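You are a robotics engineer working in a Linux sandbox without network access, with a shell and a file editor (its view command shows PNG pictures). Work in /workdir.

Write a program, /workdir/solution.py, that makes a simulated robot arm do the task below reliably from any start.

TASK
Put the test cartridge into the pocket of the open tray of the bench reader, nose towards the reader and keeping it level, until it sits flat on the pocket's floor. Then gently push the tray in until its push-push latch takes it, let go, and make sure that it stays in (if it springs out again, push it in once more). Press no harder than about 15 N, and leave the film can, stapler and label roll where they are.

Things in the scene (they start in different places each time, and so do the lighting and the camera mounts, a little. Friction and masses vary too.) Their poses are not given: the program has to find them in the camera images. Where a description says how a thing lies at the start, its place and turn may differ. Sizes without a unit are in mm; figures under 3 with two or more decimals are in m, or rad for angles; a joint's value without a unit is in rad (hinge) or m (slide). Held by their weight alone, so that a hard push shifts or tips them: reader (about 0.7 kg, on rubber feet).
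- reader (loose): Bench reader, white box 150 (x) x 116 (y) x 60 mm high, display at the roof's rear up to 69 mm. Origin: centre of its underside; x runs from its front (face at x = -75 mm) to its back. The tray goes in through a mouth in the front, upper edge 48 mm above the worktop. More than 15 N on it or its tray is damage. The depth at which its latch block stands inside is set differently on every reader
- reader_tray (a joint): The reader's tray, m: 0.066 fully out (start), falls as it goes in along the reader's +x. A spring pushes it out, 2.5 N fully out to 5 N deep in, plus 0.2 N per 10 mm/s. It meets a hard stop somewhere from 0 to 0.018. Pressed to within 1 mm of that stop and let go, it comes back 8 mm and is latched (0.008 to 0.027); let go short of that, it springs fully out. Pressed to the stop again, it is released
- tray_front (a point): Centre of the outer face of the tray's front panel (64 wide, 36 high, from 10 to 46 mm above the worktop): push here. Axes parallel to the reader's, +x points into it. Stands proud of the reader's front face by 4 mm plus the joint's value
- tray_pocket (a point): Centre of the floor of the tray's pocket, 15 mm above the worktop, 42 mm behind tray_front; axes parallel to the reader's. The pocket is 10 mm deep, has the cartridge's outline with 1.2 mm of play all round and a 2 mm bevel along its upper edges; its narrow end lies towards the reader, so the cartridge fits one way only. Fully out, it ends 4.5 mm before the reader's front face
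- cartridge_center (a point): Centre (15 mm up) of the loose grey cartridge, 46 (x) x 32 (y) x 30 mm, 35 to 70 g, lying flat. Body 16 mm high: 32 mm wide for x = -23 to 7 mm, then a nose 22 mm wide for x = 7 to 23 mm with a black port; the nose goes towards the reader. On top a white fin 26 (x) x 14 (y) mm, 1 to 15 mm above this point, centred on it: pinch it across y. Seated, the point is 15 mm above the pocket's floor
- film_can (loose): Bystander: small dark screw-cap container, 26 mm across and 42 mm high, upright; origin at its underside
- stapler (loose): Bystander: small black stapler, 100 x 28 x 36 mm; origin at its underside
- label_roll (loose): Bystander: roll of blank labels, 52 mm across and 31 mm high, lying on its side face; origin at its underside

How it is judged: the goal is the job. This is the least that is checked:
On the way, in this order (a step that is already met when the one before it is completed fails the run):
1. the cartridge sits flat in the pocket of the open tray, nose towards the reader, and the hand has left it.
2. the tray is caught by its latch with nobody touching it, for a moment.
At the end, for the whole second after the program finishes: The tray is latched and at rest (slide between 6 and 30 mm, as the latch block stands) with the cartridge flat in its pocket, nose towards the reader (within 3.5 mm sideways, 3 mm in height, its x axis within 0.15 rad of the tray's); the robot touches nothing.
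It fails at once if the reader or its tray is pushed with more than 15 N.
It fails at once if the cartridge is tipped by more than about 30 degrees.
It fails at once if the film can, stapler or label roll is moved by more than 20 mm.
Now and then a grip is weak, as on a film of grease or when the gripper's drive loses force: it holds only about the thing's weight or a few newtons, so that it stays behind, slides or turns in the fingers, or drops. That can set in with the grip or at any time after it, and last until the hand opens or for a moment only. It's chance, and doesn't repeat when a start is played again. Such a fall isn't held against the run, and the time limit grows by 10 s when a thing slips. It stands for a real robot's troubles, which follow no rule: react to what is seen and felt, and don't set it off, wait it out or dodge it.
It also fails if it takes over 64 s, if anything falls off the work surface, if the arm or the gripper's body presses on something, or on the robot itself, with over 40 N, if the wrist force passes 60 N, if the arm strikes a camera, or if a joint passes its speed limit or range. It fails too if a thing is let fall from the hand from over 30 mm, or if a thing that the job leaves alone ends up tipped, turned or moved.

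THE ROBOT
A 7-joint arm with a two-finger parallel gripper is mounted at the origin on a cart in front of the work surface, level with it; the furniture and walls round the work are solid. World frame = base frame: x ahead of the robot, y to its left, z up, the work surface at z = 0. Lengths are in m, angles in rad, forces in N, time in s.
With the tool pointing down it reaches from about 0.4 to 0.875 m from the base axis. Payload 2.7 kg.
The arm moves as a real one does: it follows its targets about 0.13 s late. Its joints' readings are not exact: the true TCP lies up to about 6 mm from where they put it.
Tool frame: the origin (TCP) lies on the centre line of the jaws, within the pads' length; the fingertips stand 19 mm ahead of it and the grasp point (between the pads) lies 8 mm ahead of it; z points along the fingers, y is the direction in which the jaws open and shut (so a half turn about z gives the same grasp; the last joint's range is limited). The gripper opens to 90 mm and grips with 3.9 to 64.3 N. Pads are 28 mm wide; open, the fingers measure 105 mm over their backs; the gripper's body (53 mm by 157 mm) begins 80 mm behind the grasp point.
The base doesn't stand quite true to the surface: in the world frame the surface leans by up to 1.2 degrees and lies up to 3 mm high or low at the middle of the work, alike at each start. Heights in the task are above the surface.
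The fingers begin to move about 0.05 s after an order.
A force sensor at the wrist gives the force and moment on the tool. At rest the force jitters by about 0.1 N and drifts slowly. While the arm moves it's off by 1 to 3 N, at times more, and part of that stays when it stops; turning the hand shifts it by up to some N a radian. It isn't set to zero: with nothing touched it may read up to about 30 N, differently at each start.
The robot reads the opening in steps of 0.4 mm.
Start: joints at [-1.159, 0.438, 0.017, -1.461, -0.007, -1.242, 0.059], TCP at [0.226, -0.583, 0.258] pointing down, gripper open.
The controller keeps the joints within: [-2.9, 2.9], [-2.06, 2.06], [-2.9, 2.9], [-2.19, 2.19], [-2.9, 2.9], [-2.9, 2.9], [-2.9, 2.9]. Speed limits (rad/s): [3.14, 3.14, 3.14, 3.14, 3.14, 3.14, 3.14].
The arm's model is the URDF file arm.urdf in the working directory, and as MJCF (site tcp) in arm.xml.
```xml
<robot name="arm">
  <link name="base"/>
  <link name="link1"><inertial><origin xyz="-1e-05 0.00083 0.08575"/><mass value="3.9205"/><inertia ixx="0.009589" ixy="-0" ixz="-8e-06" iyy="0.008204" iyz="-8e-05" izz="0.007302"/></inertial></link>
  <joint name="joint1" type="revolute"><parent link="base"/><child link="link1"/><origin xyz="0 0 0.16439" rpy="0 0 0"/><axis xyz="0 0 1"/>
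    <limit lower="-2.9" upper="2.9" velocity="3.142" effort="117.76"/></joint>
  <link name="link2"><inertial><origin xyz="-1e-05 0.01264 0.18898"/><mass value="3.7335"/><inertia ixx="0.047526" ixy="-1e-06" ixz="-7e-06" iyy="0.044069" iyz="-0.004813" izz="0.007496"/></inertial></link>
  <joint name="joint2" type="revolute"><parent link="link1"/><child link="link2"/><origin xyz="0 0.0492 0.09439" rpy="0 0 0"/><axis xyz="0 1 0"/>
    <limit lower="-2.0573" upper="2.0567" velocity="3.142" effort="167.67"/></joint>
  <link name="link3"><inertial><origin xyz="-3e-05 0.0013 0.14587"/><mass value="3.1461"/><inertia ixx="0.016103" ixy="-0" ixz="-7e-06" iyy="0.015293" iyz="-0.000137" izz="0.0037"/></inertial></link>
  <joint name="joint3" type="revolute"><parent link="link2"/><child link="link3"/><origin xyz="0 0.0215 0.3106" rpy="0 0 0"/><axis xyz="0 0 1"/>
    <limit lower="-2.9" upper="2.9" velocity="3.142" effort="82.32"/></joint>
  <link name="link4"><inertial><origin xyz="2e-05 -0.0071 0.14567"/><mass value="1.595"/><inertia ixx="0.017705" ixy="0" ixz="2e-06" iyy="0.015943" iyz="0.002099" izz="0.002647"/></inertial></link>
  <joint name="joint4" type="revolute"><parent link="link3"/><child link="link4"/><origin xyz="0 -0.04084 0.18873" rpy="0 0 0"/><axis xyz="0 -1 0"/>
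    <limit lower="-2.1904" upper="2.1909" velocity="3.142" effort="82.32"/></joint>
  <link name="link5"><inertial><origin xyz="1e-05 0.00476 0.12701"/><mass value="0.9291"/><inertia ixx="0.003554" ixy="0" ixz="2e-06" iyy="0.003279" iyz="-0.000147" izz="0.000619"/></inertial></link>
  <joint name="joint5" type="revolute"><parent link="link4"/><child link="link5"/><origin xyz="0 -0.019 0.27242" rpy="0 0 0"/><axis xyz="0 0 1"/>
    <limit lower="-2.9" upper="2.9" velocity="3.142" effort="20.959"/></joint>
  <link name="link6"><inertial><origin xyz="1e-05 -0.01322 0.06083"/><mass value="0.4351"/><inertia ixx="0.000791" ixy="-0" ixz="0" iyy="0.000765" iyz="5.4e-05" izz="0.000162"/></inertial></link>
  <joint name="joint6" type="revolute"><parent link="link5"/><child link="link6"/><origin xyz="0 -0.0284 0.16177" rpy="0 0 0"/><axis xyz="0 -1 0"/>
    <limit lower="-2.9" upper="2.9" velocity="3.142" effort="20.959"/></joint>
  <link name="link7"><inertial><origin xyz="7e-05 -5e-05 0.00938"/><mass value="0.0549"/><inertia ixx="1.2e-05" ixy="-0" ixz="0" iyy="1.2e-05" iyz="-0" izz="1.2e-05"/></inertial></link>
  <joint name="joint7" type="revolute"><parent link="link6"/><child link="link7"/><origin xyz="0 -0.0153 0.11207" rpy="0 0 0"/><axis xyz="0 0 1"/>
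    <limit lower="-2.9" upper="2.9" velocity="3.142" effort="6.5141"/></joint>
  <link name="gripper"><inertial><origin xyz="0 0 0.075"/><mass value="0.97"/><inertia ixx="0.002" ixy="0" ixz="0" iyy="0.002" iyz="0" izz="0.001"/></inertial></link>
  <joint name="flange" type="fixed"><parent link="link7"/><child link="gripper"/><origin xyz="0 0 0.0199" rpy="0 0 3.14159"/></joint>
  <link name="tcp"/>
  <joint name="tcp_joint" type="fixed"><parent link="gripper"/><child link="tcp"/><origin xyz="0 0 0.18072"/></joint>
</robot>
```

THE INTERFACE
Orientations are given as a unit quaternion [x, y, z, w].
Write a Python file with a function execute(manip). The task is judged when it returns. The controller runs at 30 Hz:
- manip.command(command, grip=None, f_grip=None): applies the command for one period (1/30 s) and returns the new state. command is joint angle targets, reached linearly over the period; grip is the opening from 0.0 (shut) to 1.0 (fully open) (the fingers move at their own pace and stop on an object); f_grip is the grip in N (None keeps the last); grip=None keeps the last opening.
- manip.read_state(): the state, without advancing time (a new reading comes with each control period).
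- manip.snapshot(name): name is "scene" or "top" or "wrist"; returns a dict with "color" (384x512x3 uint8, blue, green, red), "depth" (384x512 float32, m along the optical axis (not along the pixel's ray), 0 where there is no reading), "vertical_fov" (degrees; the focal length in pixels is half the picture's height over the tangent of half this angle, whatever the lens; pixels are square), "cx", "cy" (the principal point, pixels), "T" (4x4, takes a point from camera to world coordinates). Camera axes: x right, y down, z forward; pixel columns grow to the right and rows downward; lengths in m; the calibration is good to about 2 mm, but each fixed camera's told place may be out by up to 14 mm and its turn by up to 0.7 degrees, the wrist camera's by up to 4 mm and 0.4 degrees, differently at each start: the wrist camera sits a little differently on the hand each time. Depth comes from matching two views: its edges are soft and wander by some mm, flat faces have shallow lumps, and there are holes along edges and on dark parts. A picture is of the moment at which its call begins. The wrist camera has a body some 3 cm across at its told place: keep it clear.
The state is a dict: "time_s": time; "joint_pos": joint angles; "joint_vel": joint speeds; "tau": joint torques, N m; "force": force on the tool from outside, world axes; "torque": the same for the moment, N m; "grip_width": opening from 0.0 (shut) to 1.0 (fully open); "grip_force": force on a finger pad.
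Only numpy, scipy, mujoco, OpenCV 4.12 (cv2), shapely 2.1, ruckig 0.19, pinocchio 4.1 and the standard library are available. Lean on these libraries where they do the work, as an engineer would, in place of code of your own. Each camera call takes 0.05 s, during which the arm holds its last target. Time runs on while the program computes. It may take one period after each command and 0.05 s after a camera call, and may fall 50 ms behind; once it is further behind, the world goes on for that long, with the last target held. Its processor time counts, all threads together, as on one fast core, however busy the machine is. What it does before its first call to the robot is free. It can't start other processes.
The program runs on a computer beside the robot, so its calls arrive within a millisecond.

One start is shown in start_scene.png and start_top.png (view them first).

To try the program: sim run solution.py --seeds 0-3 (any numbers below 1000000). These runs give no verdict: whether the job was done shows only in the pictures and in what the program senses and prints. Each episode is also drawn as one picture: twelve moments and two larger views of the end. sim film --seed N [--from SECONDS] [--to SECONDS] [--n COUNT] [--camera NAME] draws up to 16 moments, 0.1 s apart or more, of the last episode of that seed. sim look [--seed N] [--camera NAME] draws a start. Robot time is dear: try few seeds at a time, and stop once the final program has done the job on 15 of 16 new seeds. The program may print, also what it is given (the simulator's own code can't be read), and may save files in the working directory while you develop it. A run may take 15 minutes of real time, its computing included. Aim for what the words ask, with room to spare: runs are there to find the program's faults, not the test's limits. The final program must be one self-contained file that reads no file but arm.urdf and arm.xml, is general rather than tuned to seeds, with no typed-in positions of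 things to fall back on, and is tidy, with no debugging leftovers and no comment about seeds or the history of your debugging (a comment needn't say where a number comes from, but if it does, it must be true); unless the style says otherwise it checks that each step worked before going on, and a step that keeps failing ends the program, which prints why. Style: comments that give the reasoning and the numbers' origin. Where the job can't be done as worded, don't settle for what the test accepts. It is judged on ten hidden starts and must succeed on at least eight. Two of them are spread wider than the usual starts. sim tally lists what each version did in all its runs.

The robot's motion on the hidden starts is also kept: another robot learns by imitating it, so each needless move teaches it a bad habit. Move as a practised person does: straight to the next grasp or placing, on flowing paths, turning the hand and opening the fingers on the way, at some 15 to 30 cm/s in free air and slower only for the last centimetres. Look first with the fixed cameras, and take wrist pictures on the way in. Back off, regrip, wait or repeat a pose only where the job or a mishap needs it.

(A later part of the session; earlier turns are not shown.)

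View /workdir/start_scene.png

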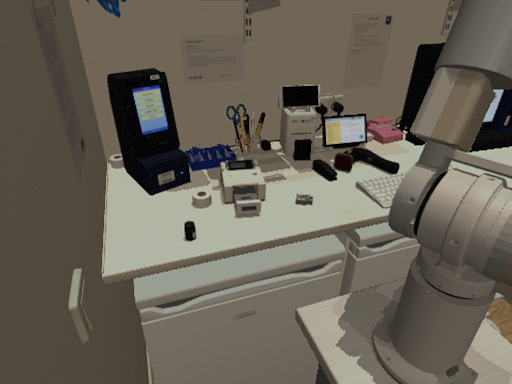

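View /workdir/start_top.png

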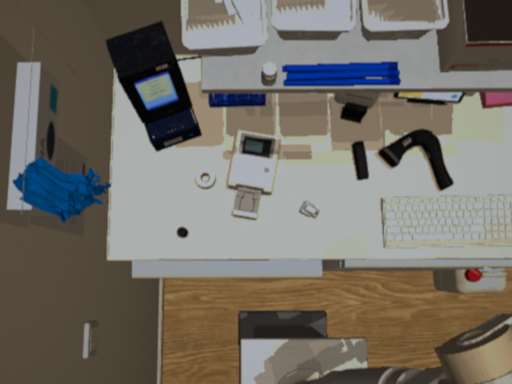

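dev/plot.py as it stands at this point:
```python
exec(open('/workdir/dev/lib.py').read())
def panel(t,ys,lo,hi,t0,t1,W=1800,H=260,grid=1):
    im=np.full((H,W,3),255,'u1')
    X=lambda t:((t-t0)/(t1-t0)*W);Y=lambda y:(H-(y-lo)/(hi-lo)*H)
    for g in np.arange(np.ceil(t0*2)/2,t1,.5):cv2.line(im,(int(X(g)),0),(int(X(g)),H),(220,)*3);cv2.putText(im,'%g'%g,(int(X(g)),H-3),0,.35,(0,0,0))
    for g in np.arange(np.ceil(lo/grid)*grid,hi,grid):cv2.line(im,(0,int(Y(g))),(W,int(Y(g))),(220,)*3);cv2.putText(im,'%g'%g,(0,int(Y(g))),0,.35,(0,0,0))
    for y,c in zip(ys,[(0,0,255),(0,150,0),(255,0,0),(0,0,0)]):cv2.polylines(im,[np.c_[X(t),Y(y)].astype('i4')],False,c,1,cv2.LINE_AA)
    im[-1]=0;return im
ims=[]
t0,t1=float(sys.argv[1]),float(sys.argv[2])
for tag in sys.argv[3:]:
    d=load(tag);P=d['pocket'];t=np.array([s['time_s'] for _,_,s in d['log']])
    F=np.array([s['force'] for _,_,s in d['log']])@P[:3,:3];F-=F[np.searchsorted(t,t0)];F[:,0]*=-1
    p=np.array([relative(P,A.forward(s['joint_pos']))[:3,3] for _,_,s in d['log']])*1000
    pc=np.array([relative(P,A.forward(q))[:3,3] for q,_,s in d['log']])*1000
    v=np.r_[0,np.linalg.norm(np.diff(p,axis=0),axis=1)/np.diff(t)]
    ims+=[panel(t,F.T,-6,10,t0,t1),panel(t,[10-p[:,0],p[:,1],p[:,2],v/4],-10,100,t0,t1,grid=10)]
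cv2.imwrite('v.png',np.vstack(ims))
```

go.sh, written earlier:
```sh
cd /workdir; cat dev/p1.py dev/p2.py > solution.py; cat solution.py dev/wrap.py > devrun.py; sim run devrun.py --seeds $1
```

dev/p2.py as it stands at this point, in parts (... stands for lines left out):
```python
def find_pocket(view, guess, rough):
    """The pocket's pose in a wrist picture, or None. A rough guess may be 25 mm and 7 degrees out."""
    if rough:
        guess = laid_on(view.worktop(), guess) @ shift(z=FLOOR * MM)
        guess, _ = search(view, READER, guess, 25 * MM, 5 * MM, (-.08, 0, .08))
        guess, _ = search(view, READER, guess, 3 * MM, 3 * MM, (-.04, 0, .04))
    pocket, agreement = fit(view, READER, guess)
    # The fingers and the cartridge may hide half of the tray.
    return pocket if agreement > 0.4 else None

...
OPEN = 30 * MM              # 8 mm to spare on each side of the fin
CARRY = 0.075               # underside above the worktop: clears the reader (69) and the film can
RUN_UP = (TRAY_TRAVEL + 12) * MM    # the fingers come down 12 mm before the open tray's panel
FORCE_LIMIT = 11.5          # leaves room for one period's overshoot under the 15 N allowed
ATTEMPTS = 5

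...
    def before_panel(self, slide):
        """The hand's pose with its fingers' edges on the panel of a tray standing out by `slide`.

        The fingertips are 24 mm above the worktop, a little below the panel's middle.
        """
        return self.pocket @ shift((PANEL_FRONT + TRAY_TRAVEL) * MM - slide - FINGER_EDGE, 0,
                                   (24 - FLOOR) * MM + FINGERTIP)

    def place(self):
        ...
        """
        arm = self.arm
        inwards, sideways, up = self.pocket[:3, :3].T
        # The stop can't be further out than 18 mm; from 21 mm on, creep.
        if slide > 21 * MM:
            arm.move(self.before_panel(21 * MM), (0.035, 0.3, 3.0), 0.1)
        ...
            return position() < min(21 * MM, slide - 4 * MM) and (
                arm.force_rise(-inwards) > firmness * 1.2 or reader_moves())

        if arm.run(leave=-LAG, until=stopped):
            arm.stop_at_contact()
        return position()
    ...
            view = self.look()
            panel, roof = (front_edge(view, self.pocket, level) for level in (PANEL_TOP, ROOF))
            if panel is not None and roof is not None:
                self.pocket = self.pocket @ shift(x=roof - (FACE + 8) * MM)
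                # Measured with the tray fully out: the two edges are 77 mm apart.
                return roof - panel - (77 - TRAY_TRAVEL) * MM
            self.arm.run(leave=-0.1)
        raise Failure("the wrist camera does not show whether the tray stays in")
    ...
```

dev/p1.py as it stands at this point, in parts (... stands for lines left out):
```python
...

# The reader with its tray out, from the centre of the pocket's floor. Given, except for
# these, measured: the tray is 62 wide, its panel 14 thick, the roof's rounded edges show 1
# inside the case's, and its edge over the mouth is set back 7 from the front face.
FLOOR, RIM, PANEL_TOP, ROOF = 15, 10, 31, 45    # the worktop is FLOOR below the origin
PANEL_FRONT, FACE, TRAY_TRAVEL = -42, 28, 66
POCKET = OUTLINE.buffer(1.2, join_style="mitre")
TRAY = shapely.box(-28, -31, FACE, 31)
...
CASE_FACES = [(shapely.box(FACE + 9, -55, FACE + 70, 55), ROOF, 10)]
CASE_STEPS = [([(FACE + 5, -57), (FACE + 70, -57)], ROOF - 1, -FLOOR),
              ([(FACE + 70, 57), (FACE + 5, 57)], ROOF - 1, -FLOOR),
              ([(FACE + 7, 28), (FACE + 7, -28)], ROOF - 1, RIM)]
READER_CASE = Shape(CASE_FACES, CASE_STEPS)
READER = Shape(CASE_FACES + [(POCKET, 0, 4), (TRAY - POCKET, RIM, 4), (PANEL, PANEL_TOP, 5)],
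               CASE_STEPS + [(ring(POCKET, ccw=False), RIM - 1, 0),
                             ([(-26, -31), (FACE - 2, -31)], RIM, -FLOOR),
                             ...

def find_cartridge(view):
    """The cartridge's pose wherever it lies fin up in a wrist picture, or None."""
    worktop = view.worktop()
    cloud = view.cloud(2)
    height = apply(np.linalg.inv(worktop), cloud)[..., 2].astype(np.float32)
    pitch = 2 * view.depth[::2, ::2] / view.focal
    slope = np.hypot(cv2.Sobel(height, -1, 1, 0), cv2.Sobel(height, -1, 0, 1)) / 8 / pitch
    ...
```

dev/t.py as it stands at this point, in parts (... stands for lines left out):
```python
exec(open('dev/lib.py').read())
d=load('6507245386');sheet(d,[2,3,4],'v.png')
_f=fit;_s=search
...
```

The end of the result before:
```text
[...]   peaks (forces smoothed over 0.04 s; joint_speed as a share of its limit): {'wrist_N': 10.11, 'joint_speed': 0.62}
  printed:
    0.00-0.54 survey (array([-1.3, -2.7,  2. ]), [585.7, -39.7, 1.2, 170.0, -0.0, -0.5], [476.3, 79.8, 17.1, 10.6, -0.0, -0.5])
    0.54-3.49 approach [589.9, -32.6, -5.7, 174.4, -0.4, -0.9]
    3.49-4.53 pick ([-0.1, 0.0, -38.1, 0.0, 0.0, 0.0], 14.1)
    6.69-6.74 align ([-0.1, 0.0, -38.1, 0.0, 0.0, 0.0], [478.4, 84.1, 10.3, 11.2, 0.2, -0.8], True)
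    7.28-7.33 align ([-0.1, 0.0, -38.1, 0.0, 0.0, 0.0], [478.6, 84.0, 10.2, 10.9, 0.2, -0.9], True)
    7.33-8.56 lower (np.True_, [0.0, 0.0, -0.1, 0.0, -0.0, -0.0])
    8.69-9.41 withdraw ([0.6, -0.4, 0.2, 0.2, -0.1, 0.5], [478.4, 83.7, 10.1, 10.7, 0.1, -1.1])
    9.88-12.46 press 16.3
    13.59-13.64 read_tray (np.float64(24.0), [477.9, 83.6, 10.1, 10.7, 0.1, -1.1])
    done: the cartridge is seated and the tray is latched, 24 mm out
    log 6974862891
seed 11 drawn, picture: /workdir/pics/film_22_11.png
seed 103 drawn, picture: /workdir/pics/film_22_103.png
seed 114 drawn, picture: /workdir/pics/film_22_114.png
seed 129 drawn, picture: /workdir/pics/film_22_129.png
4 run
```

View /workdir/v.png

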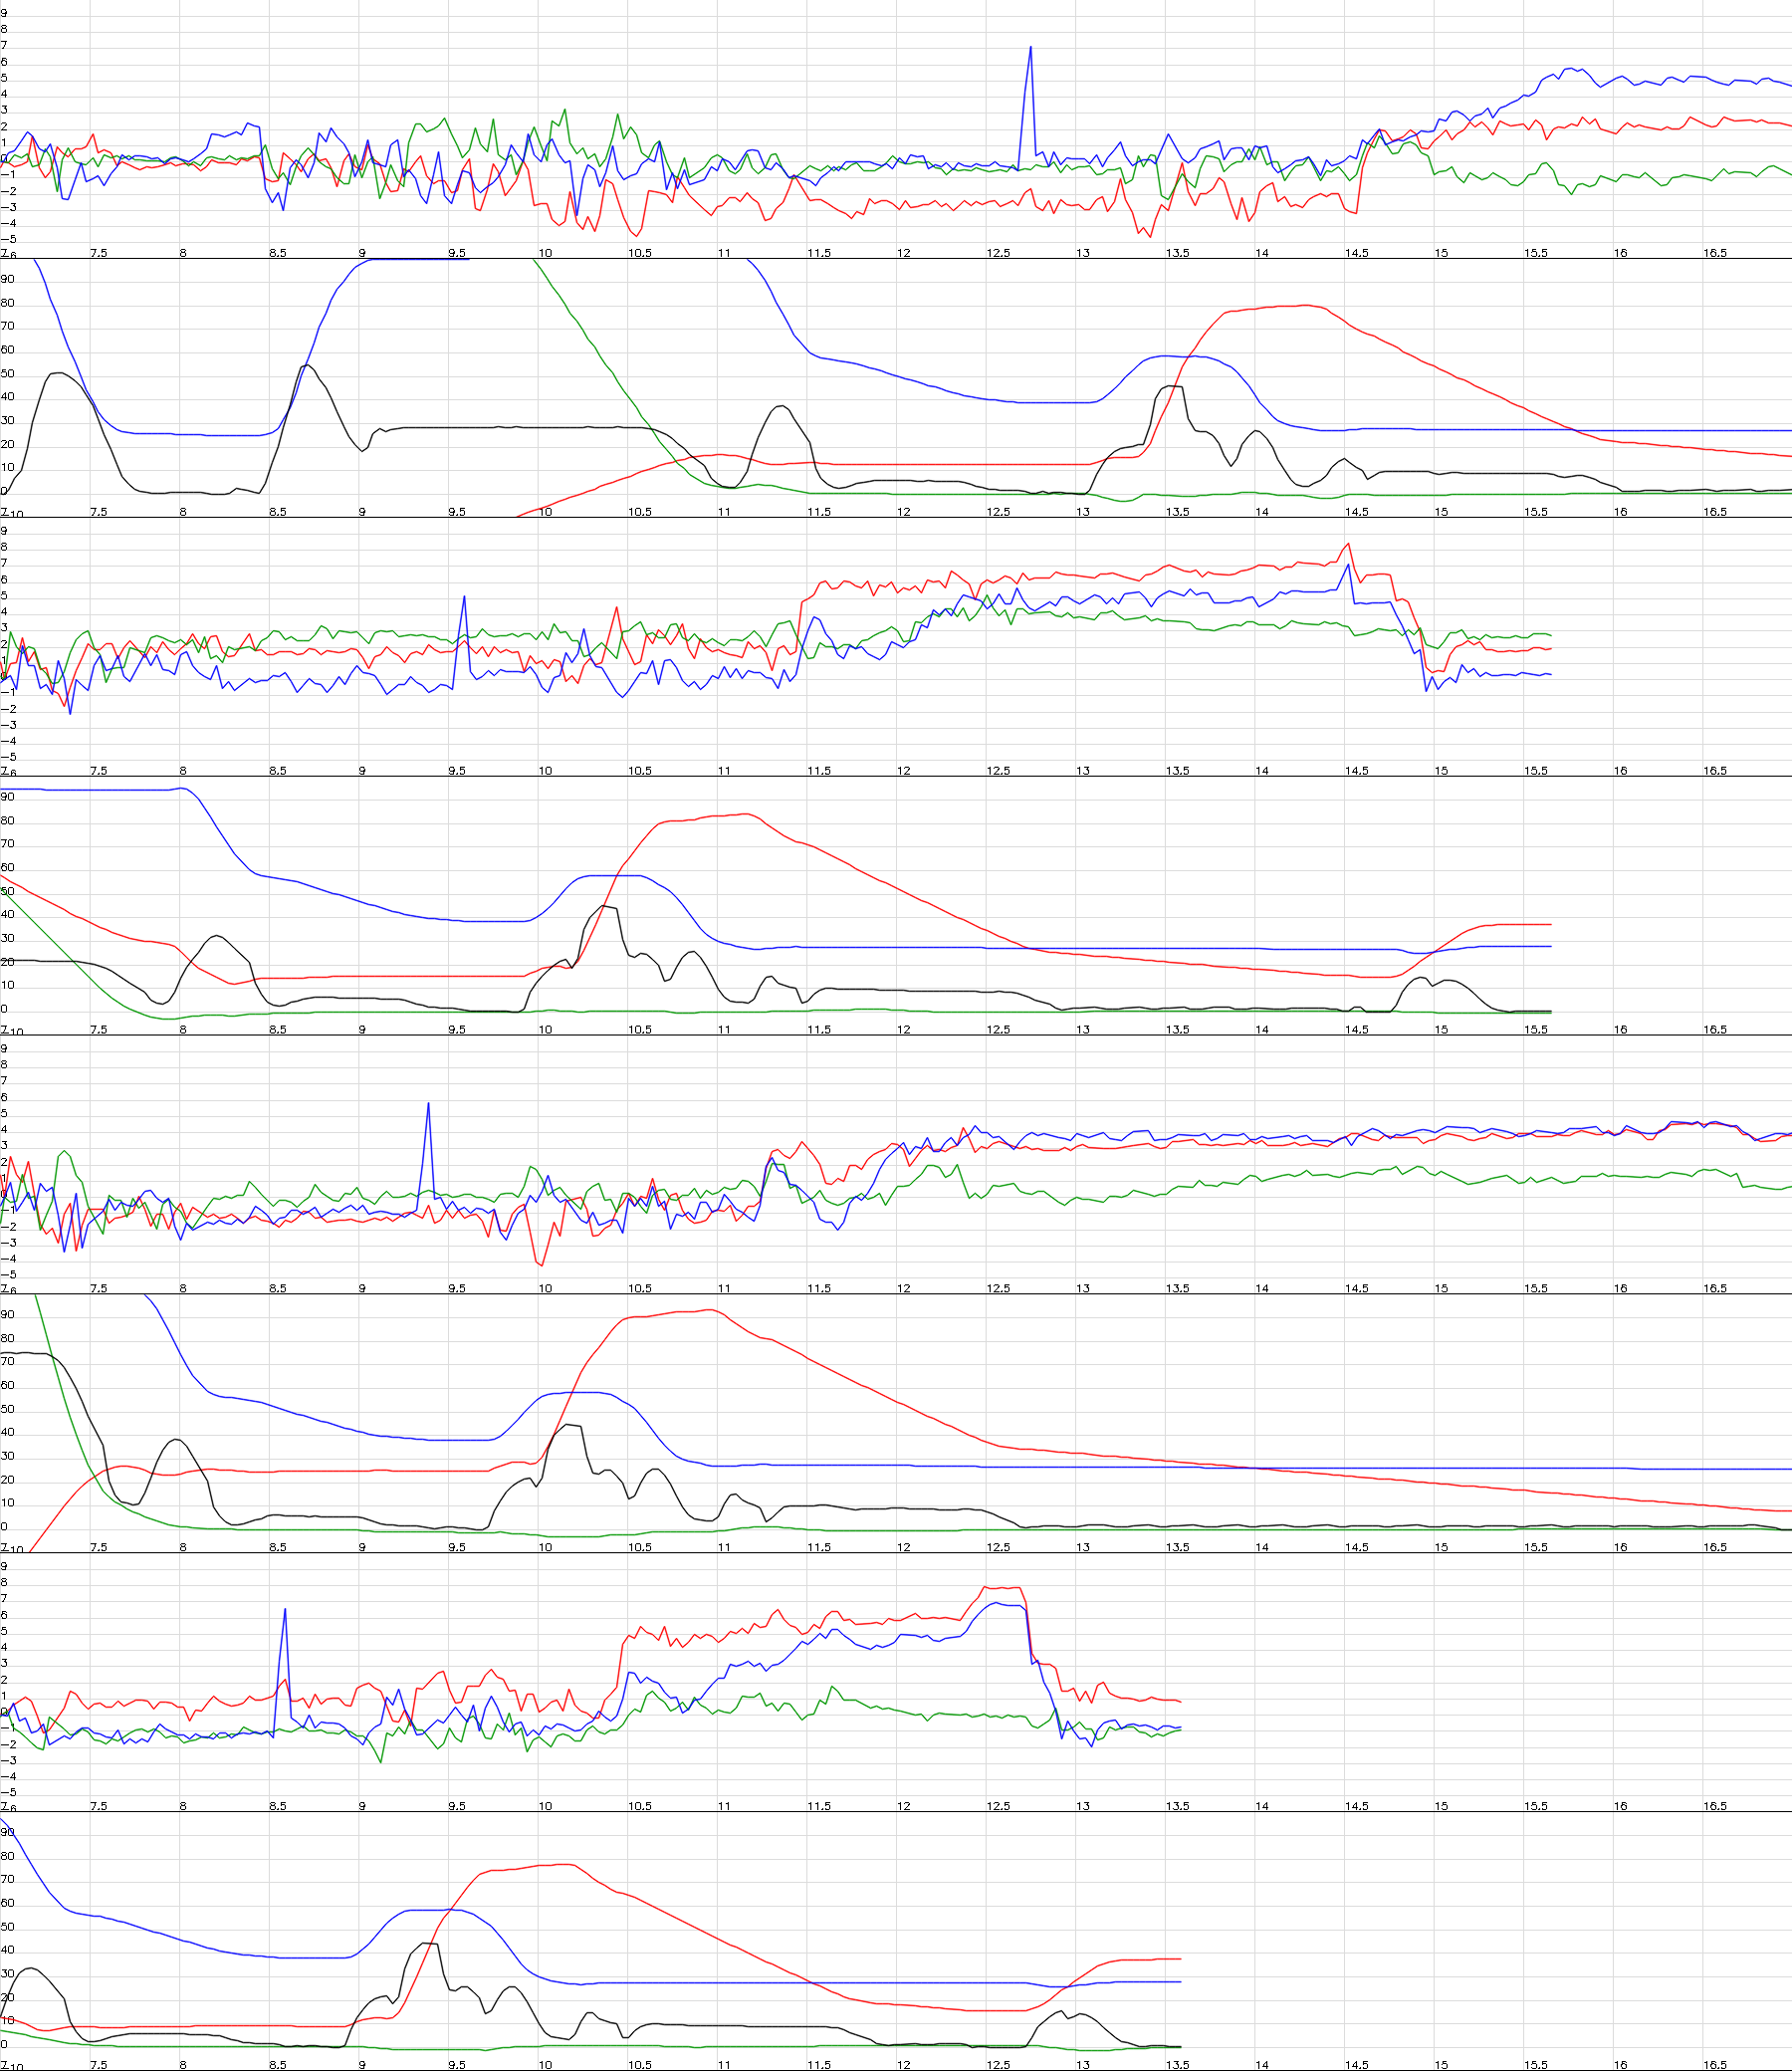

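```bash
cd /workdir; python3 - <<'E'
s=open('dev/p2.py').read()
s=s.replace("""    if rough:
        guess = laid_on(view.worktop(), guess) @ shift(z=FLOOR * MM)""","""    worktop = view.worktop()
    if rough:
        guess = laid_on(worktop, guess) @ shift(z=FLOOR * MM)""")
s=s.replace("""    # The fingers and the cartridge may hide""","""    pocket[:3, :3] = laid_on(worktop, pocket)[:3, :3]
    # The fingers and the cartridge may hide""")
s=s.replace("The fingertips are 24 mm above the worktop, a little below the panel's middle.","The fingertips are level with the panel's middle, 28 mm above the worktop.").replace("(24 - FLOOR)","(28 - FLOOR)")
a=s.index("        # The stop can't be");b=s.index("        if arm.run(leave=-LAG, until=stopped)")
s=s[:a]+'''        # The stop can't be further out than 18 mm; from 21 mm on, creep until it is met.
        if slide > CREEP_FROM:
            arm.move(self.before_panel(CREEP_FROM), (0.035, 0.3, 3.0), 0.1)
        arm.move(self.before_panel(-0.04), (0.008, 0.3, 3.0), 0.2)
        ticks, shoves = itertools.count(), []

        def position():
            return relative(arm.hand(), self.before_panel(0))[0, 3]

        def steer(load):
            # Less drag while the tray is far out, where it has the leverage to tip the reader.
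            short = np.interp(position(), (0.03, 0.06), (4 + firmness, 3.5)) - load @ up
            # In mm/s, with gains low enough for a 10 N/mm contact and the arm's lag. Lifting the
            # panel is the worse error, so it is corrected faster; and early in the push the
            # hand rises out of a sag at about 1 mm/s (measured), which is offset in advance.
            sink = short * (0.8 if short > 0 else 0.3) + np.interp(position(), (0.025, 0.045), (0, 1.2))
            if relative(self.before_panel(0), arm.hand())[2, 3] < -12 * MM:
                sink = min(sink, 0)     # the fingertips must stay on the panel
            arm.base[:3] += (np.clip(0.3 * load @ sideways, -1, 1) * sideways
                             - np.clip(sink, -1, 3) * up) * MM * DT

        def reader_moves():
            if next(ticks) % 6 == 0:
                roof = front_edge(self.look(), self.pocket, ROOF)
                if roof is not None:
                    shoves.append(roof - LINTEL * MM)
            # The edge's reading scatters by about 0.2 mm (measured).
            return len(shoves) > 1 and shoves[-1] - np.median(shoves[:-1]) > firmness * MM

        def stopped():
            if position() > (TRAY_TRAVEL + 2) * MM:
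                self.unloaded = np.median(np.array(arm.forces)[-6:], axis=0)
                return False
            load = arm.state["force"] - self.unloaded
            steer(load)
            past_any_stop = position() + (shoves[0] if shoves else 0) < -4 * MM
            if np.linalg.norm(load) > FORCE_LIMIT or past_any_stop:
                return True
            return position() < min(CREEP_FROM, slide - 4 * MM) and (
                arm.force_rise(-inwards) > firmness * 1.2 or reader_moves())

'''+s[b:]
s=s.replace("shift(x=roof - (FACE + 8) * MM)","shift(x=roof - LINTEL * MM)").replace("are 77 mm","are 76 mm").replace("(77 - TRAY","(76 - TRAY")
s=s.replace("FORCE_LIMIT =","CREEP_FROM = 21 * MM        # the tray's stop is at 18 mm or deeper (given)\nFORCE_LIMIT =",1)
s=s.replace("        # The stop can't be further out than 18 mm; from 21 mm on, creep until it is met.\n","        # Briskly as far as there can be no stop, then creeping until it is met.\n")
open('dev/p2.py','w').write(s)
s=open('dev/p1.py').read()
s=s.replace("PANEL_FRONT, FACE, TRAY_TRAVEL = -42, 28, 66","PANEL_FRONT, FACE, LINTEL, TRAY_TRAVEL = -42, 28, 35, 66").replace("(FACE + 7, 28), (FACE + 7, -28)","(LINTEL, 28), (LINTEL, -28)").replace("its edge over the mouth is set back 7 from the front face","the lintel over the mouth is set back 7 from the front face")
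s=s.replace("READER_CASE = Shape(CASE_FACES, CASE_STEPS)\n","")
open('dev/p1.py','w').write(s)
E
sim film --seed 11 --from 4.0 --to 8.4 --n 6 --camera top; sim film --seed 114 --from 4 --to 6 --n 4 --camera scene
sh dev/go.sh 103,114,119,111 | tee out.txt; python3 dev/plot.py 9 17 $(grep -o 'log [0-9]*' out.txt | cut -c5-); ls -t pics | head -8
```

View /workdir/v.png

```text
picture: /workdir/pics/part_0_11.png
picture: /workdir/pics/part_1_114.png
seed 103: ran (16.12 s, 0.26 s of it while the program computed)
  peaks (forces smoothed over 0.04 s; joint_speed as a share of its limit): {'wrist_N': 8.06, 'joint_speed': 0.61}
  printed:
    0.00-0.36 survey (array([-1.7,  0.7,  1.4]), [408.0, 191.7, -5.5, -170.0, -0.4, -1.1], [506.5, 82.7, 8.0, 11.0, -0.4, -1.1])
    0.36-3.77 approach [403.3, 169.7, -3.6, -173.2, -0.3, -0.8]
    3.77-5.14 pick ([-0.1, 0.0, -38.8, 0.0, 0.0, 0.0], 14.1)
    7.47-7.53 align ([-0.1, 0.0, -38.8, 0.0, 0.0, 0.0], [503.9, 62.5, 9.2, 10.0, 0.1, -0.9], True)
    8.12-8.18 align ([-0.1, 0.0, -38.8, 0.0, 0.0, 0.0], [504.4, 63.0, 9.2, 9.9, 0.1, -0.9], True)
    8.18-9.41 lower (np.True_, [0.0, -0.1, -0.1, -0.0, -0.0, 0.0])
    9.54-10.26 withdraw ([0.5, -0.1, 0.1, -0.3, 0.3, -0.0], [503.8, 62.4, 9.3, 10.1, 0.0, -0.9])
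    10.69-13.64 press 14.2
    14.78-14.82 read_tray (np.float64(24.2), [506.2, 62.8, 9.3, 10.1, 0.0, -0.9])
    done: the cartridge is seated and the tray is latched, 24 mm out
    log 7093790382
seed 114: ran (17.38 s, 0.3 s of it while the program computed)
  peaks (forces smoothed over 0.04 s; joint_speed as a share of its limit): {'wrist_N': 7.81, 'joint_speed': 0.46}
  printed:
    0.00-0.40 survey (array([-1.2, -0.9,  3.2]), [553.9, 379.7, 4.8, 120.0, -0.0, -0.4], [475.8, 67.5, 17.4, 6.6, -0.0, -0.4])
    0.40-4.52 approach [568.5, 399.6, -0.5, 122.8, 0.1, -1.0]
    4.52-5.75 pick ([0.1, 0.0, -38.5, 0.0, 0.0, 0.0], 14.1)
    7.55-7.60 align ([0.1, 0.0, -38.5, 0.0, 0.0, 0.0], [487.1, 85.3, 9.2, 6.1, -0.2, -1.0], True)
    8.13-8.18 align ([0.1, 0.0, -38.5, 0.0, 0.0, 0.0], [487.3, 85.0, 9.4, 5.6, -0.2, -1.0], True)
    8.18-9.42 lower (np.True_, [0.0, -0.5, -0.0, -0.0, -0.0, 0.0])
    9.55-10.27 withdraw ([-0.2, -0.5, 0.1, 0.4, 0.2, -0.2], [487.2, 84.8, 9.7, 5.5, -0.2, -1.0])
    10.70-14.90 press 5.8
    16.03-16.08 read_tray (np.float64(16.5), [490.9, 85.2, 9.7, 5.5, -0.2, -1.0])
    done: the cartridge is seated and the tray is latched, 16 mm out
    log 7098257473
seed 119: ran (19.04 s, 0.41 s of it while the program computed)
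  peaks (forces smoothed over 0.04 s; joint_speed as a share of its limit): {'wrist_N': 10.11, 'joint_speed': 0.55}
  printed:
    0.00-0.51 survey (array([-3.8,  0.2, -0.5]), [484.2, 413.7, 6.5, 100.0, -0.1, -0.9], [466.4, 206.5, 18.2, -11.7, -0.1, -0.9])
    0.51-4.66 approach [481.5, 402.5, -0.2, 100.9, -0.1, -0.8]
    4.66-5.62 pick ([0.1, 0.0, -38.0, 0.0, 0.0, 0.0], 14.1)
    the cartridge is not in the fingers; looking for it
    6.22-6.91 find_again [477.6, 400.3, -0.3, 99.8, -0.2, -0.7]
    6.91-8.31 pick ([0.1, 0.0, -38.9, 0.0, 0.0, 0.0], 14.1)
    10.01-10.06 align ([0.1, 0.0, -38.9, 0.0, 0.0, 0.0], [458.9, 193.7, 11.1, -10.5, 0.2, -0.8], True)
    10.59-10.64 align ([0.1, 0.0, -38.9, 0.0, 0.0, 0.0], [458.9, 193.5, 11.4, -10.6, 0.1, -0.9], True)
    10.64-11.91 lower (np.True_, [0.2, -0.3, -0.2, -0.0, -0.0, 0.0])
    12.04-12.76 withdraw ([0.2, -0.7, 0.3, 0.2, 0.3, 0.1], [458.7, 193.6, 11.3, -11.0, 0.2, -0.9])
    13.19-16.56 press 11.8
    17.69-17.74 read_tray (np.float64(20.8), [459.2, 193.6, 11.3, -11.0, 0.2, -0.9])
    done: the cartridge is seated and the tray is latched, 21 mm out
    log 7103592868
seed 111: ran (15.25 s, 0.53 s of it while the program computed)
  peaks (forces smoothed over 0.04 s; joint_speed as a share of its limit): {'wrist_N': 11.76, 'joint_speed': 0.26}
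  printed:
    0.00-0.45 survey (array([-1.1, -0.3,  0.4]), [411.1, 206.0, -12.8, 10.0, 0.1, -0.5], [518.5, -80.3, -0.2, 3.4, 0.1, -0.5])
    0.45-3.90 approach [407.3, 221.6, -2.1, 13.0, -0.3, -1.0]
    3.90-4.93 pick ([-1.6, 0.0, -38.8, 0.0, 0.0, 0.0], 14.1)
    6.67-6.72 align ([-1.6, 0.0, -38.8, 0.0, 0.0, 0.0], [518.9, -55.8, 8.1, 4.8, -0.3, -1.0], True)
    7.32-7.37 align ([-1.6, 0.0, -38.8, 0.0, 0.0, 0.0], [519.3, -55.8, 8.0, 4.4, -0.3, -1.0], True)
    7.37-8.57 lower (np.True_, [-0.0, -0.1, 0.1, -0.0, 0.0, 0.0])
    8.70-9.42 withdraw ([0.0, 0.0, 0.1, 1.1, 0.4, 0.0], [518.8, -56.1, 8.1, 4.5, -0.3, -1.0])
    9.85-12.58 press 15.9
    13.72-13.77 read_tray (np.float64(24.3), [518.9, -56.1, 8.1, 4.5, -0.3, -1.0])
    done: the cartridge is seated and the tray is latched, 24 mm out
    log 7092276865
seed 103 drawn, picture: /workdir/pics/film_26_103.png
seed 111 drawn, picture: /workdir/pics/film_26_111.png
seed 114 drawn, picture: /workdir/pics/film_26_114.png
seed 119 drawn, picture: /workdir/pics/film_26_119.png
4 run
film_26_119.png
film_26_114.png
film_26_111.png
film_26_103.png
part_1_114.png
part_0_11.png
film_22_129.png
film_22_114.png
```

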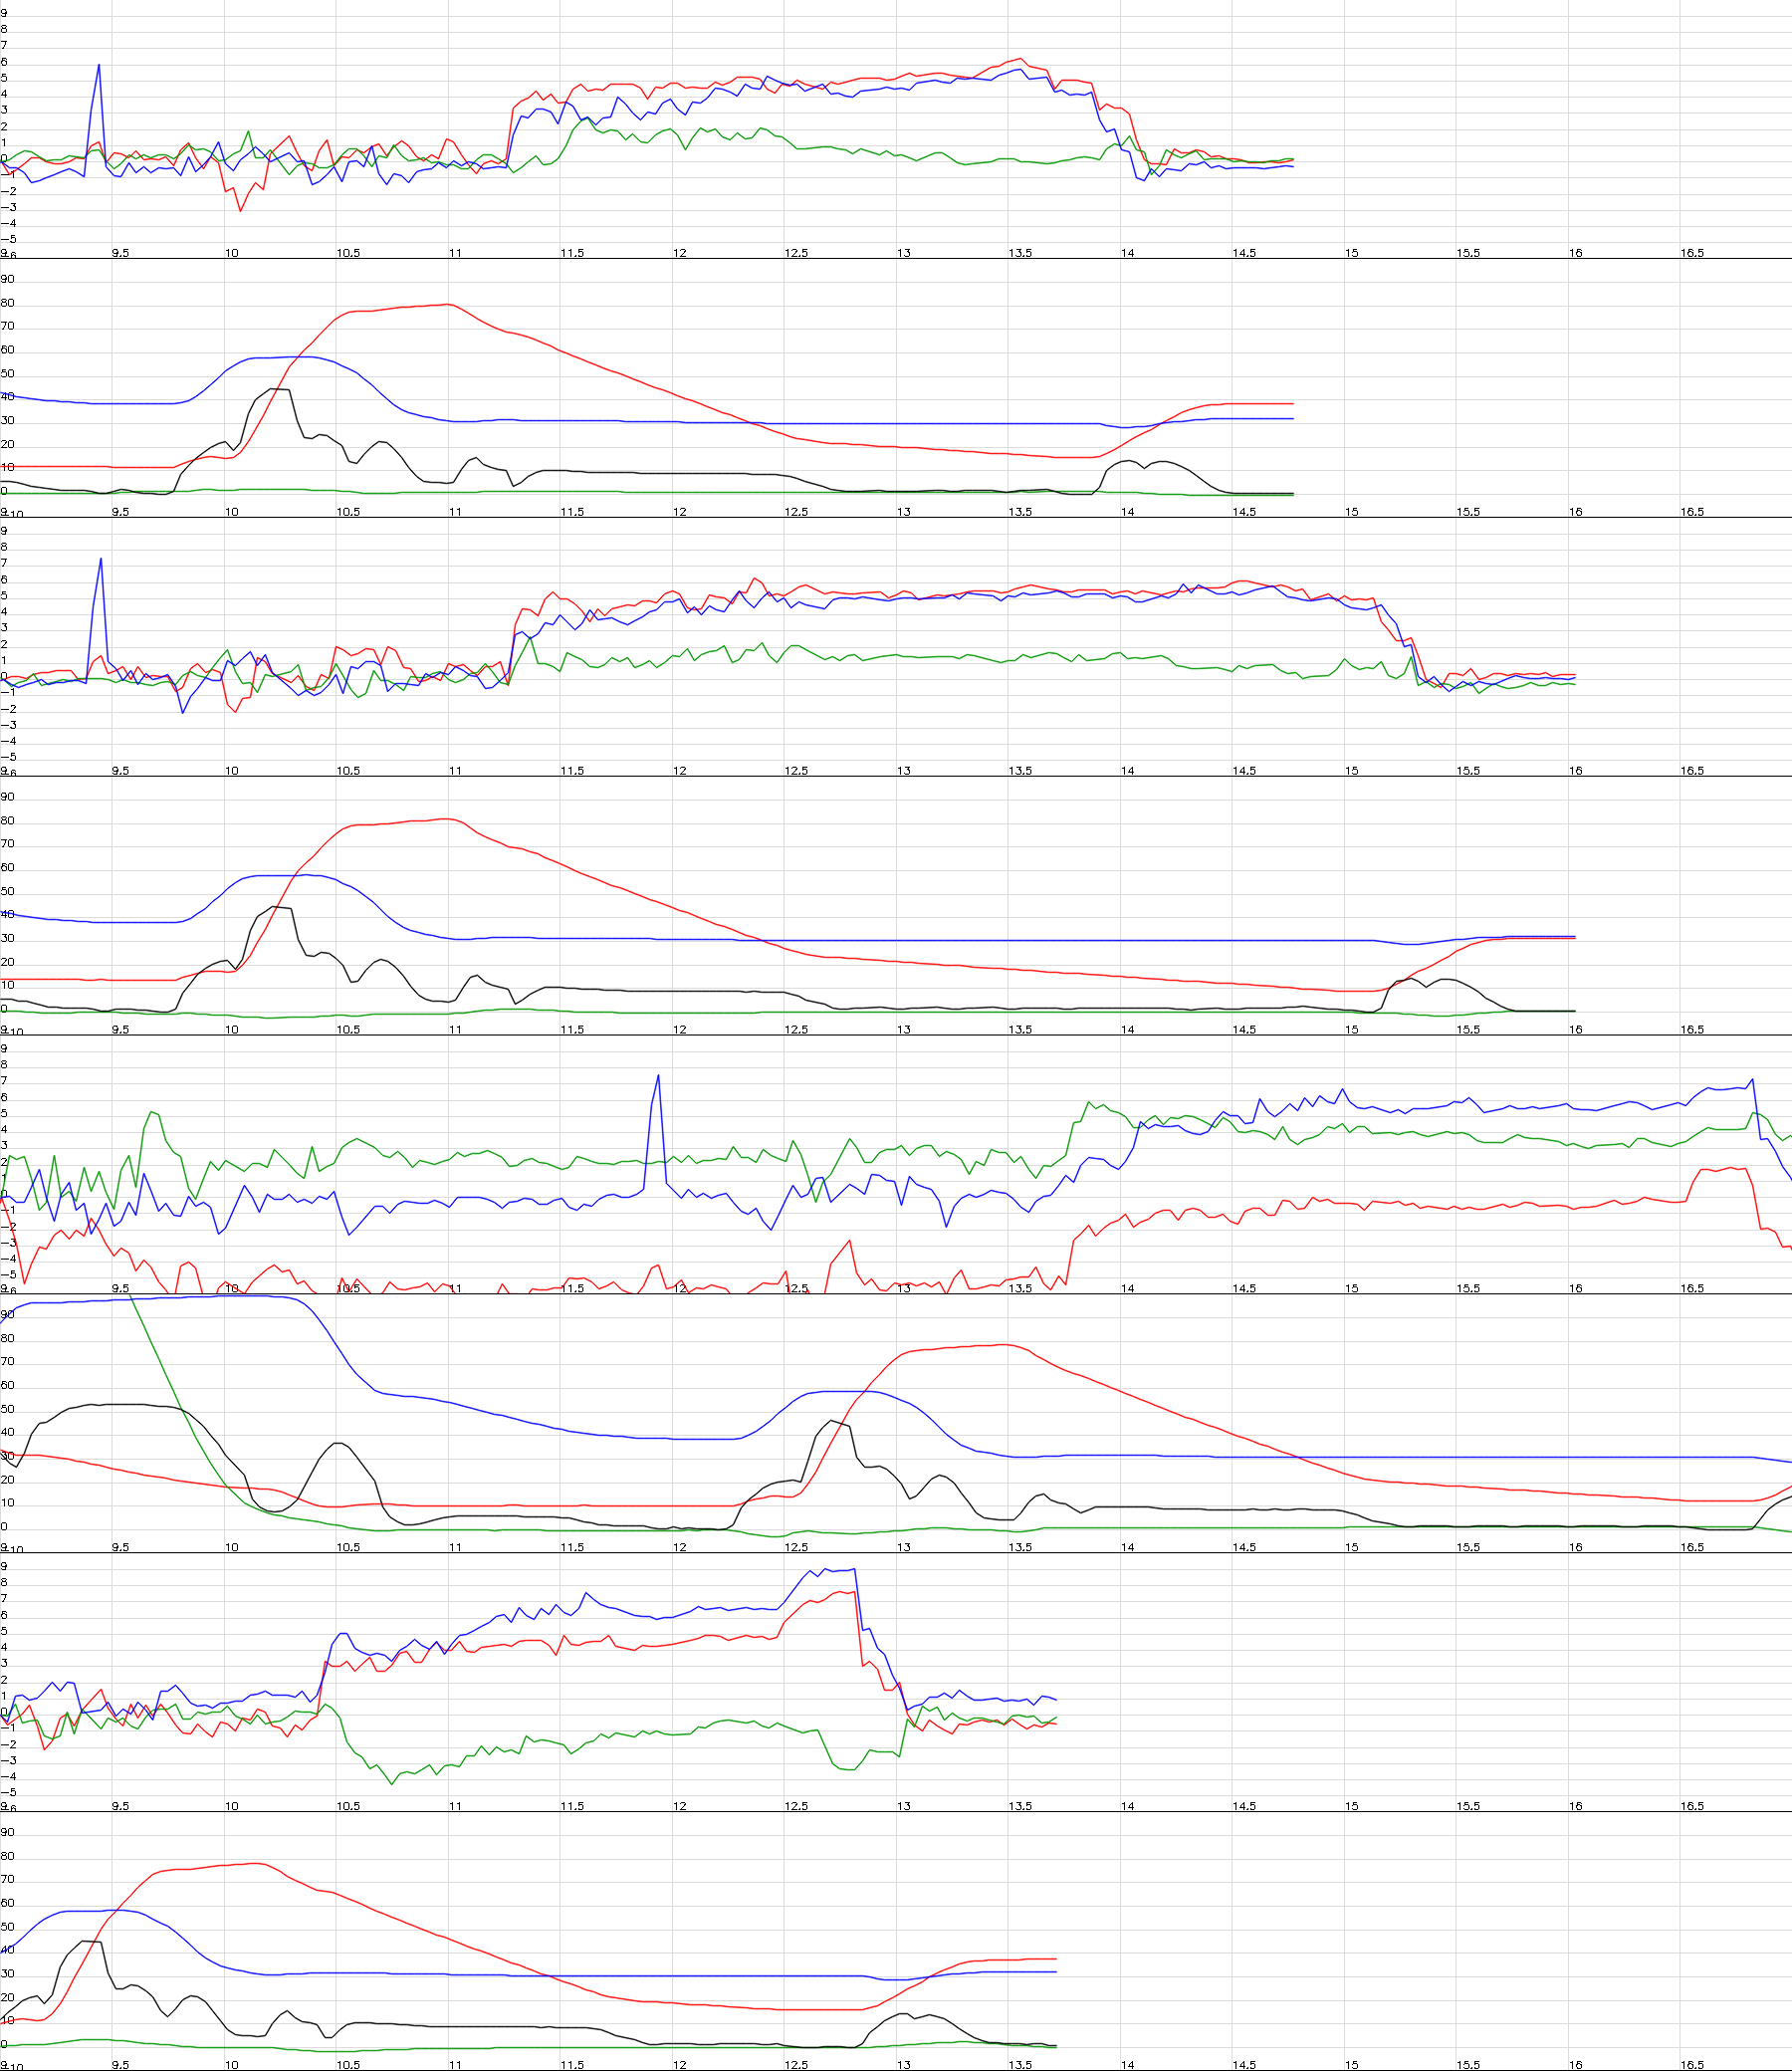

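View /workdir/pics/part_0_11.png

View /workdir/pics/part_1_114.png

```bash
cd /workdir; sim tally; python3 -c "
exec(open('dev/lib.py').read())
for tag in ('6993353092','7103592868','7098257473'):
  d=load(tag);s=d['snaps'][1][2];c=View(s).cloud().reshape(-1,3);k=(c[:,0]>.3)&(c[:,0]<.7)&(c[:,2]>.1)&(c[:,2]<.4)&(c[:,1]>.45);print('wall',np.percentile(c[k,1],[10,50,90])*1000)
  for q,g,st in d['log'][100:170:15]:
    h=A.forward(st['joint_pos']);print(d6(h)[:4],st['joint_pos'],A.data.xpos[4],A.data.xpos[6],A.data.xmat[6].reshape(3,3)[:,1])
"
```

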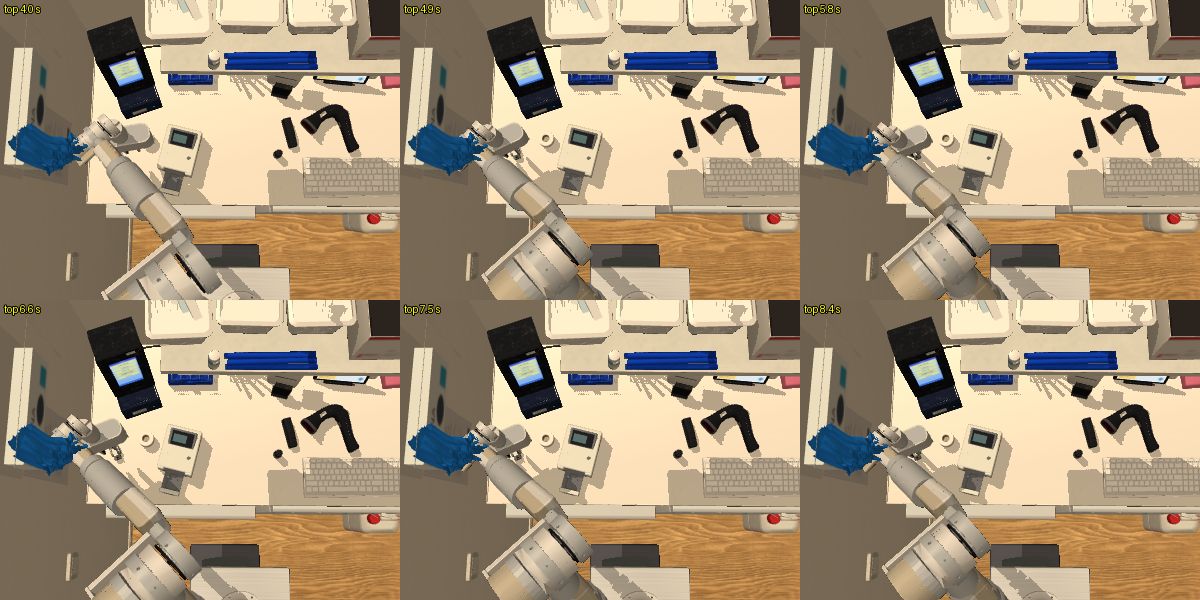

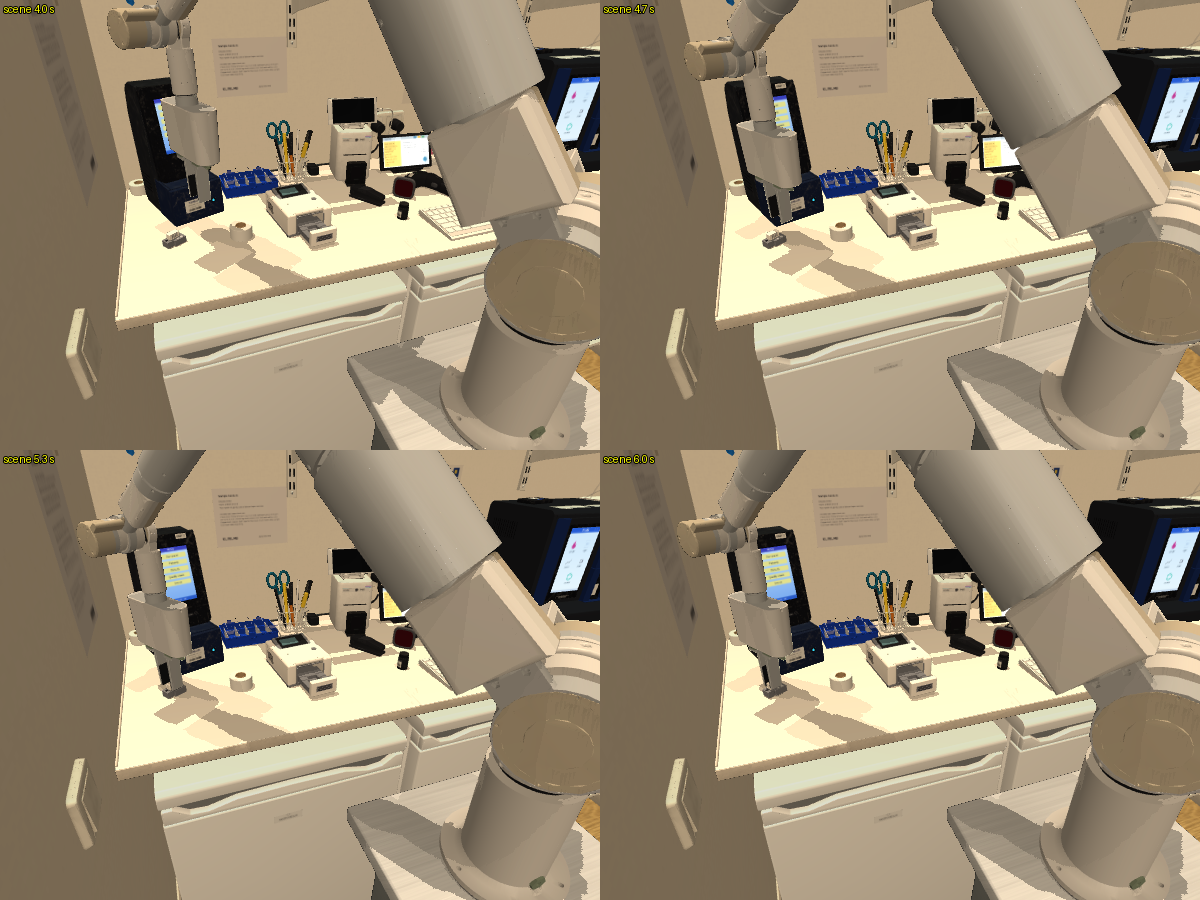

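```text
version 1, dev/cap.py: 4 runs, on seeds 0-3; peak wrist force 0 N, highest fall 0 mm, largest shift of a thing to be left alone 0 mm
version 2, dev/cap2.py: 3 runs, on seeds 0-2; peak wrist force 2 N, highest fall 0 mm, largest shift of a thing to be left alone 0 mm
version 3, devrun.py: 2 runs, on seeds 0-1; peak wrist force 2 N, highest fall 53 mm, largest shift of a thing to be left alone 0 mm
version 4, devrun.py: 2 runs, on seeds 0-1; peak wrist force 7 N, highest fall 0 mm, largest shift of a thing to be left alone 0 mm
version 5, devrun.py: 2 runs, on seeds 0-1; peak wrist force 4 N, highest fall 0 mm, largest shift of a thing to be left alone 0 mm
version 6, devrun.py: 2 runs, on seeds 0-1; peak wrist force 6 N, highest fall 0 mm, largest shift of a thing to be left alone 0 mm
version 7, devrun.py: 3 runs, on seeds 2-4; peak wrist force 11 N, highest fall 0 mm, largest shift of a thing to be left alone 0 mm
version 8, devrun.py: 4 runs, on seeds 11,103,114,129; peak wrist force 10 N, highest fall 0 mm, largest shift of a thing to be left alone 0 mm
version 9, devrun.py: 4 runs, on seeds 103,111,114,119; peak wrist force 12 N, highest fall 0 mm, largest shift of a thing to be left alone 0 mm
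The program as it stands hasn't run.
wall [502.9  507.04 511.52]
[515.02 247.28 132.39 164.95] [ 0.31  0.43  0.25 -1.81 -0.12 -0.92 -2.27] [0.2  0.1  0.71] [0.51 0.26 0.45] [-0.57  0.82  0.01]
[ 514.99  390.89  111.97 -157.86] [ 0.49  0.57  0.29 -1.62 -0.18 -0.96 -2.69] [0.23 0.16 0.67] [0.5  0.4  0.42] [-0.74  0.67  0.01]
[ 515.03  422.68   71.77 -150.57] [ 0.53  0.65  0.3  -1.59 -0.21 -0.92 -2.76] [0.25 0.19 0.65] [0.5  0.43 0.38] [-0.78  0.62  0.01]
[ 515.32  421.56   39.31 -155.77] [ 0.52  0.69  0.3  -1.62 -0.23 -0.85 -2.66] [0.27 0.19 0.64] [0.5  0.42 0.35] [-0.79  0.62  0.01]
[ 516.8   420.49   38.72 -155.95] [ 0.52  0.69  0.3  -1.62 -0.23 -0.85 -2.66] [0.27 0.19 0.64] [0.5  0.42 0.35] [-0.79  0.62  0.01]
wall [513.39 517.54 521.57]
[494.42 255.95 141.74  77.18] [ 0.53  0.42  0.01 -1.79  0.01 -0.92 -0.82] [0.16 0.13 0.71] [0.48 0.26 0.45] [-0.5   0.86  0.01]
[484.91 391.31 120.97  98.19] [ 0.72  0.55  0.01 -1.63  0.01 -0.94 -0.99] [0.18 0.2  0.68] [0.47 0.4  0.43] [-0.66  0.75  0.01]
[485.25 403.02  81.99 100.39] [ 0.74  0.61 -0.   -1.64  0.01 -0.88 -1.02] [0.19 0.22 0.67] [0.47 0.41 0.39] [-0.67  0.74  0.01]
[481.17 401.67  37.85 100.84] [ 0.74  0.67 -0.   -1.67  0.01 -0.8  -1.03] [0.21 0.23 0.65] [0.47 0.41 0.35] [-0.67  0.74  0.01]
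[479.83 400.52  40.03 100.84] [ 0.74  0.66 -0.   -1.67  0.01 -0.81 -1.03] [0.21 0.23 0.65] [0.47 0.41 0.35] [-0.67  0.74  0.01]
wall [488.25 492.75 496.19]
[541.3  240.46 139.51  95.91] [ 0.47  0.48  0.01 -1.7   0.   -0.95 -1.2 ] [0.19 0.13 0.7 ] [0.53 0.25 0.45] [-0.45  0.89  0.01]
[555.42 363.27 117.25 118.55] [ 0.62  0.63  0.01 -1.51  0.   -0.99 -1.45] [0.22 0.19 0.66] [0.54 0.37 0.43] [-0.58  0.81  0.01]
[560.92 375.68  82.52 120.62] [ 0.64  0.69 -0.   -1.49  0.01 -0.95 -1.48] [0.24 0.21 0.64] [0.55 0.38 0.4 ] [-0.59  0.81  0.01]
[570.3  399.97  42.4  122.85] [ 0.65  0.77 -0.   -1.45  0.02 -0.91 -1.5 ] [0.26 0.23 0.62] [0.56 0.41 0.36] [-0.6   0.8   0.02]
[568.94 398.94  37.94 122.84] [ 0.65  0.77 -0.   -1.46  0.02 -0.9  -1.5 ] [0.26 0.24 0.62] [0.56 0.41 0.35] [-0.6   0.8   0.02]
```

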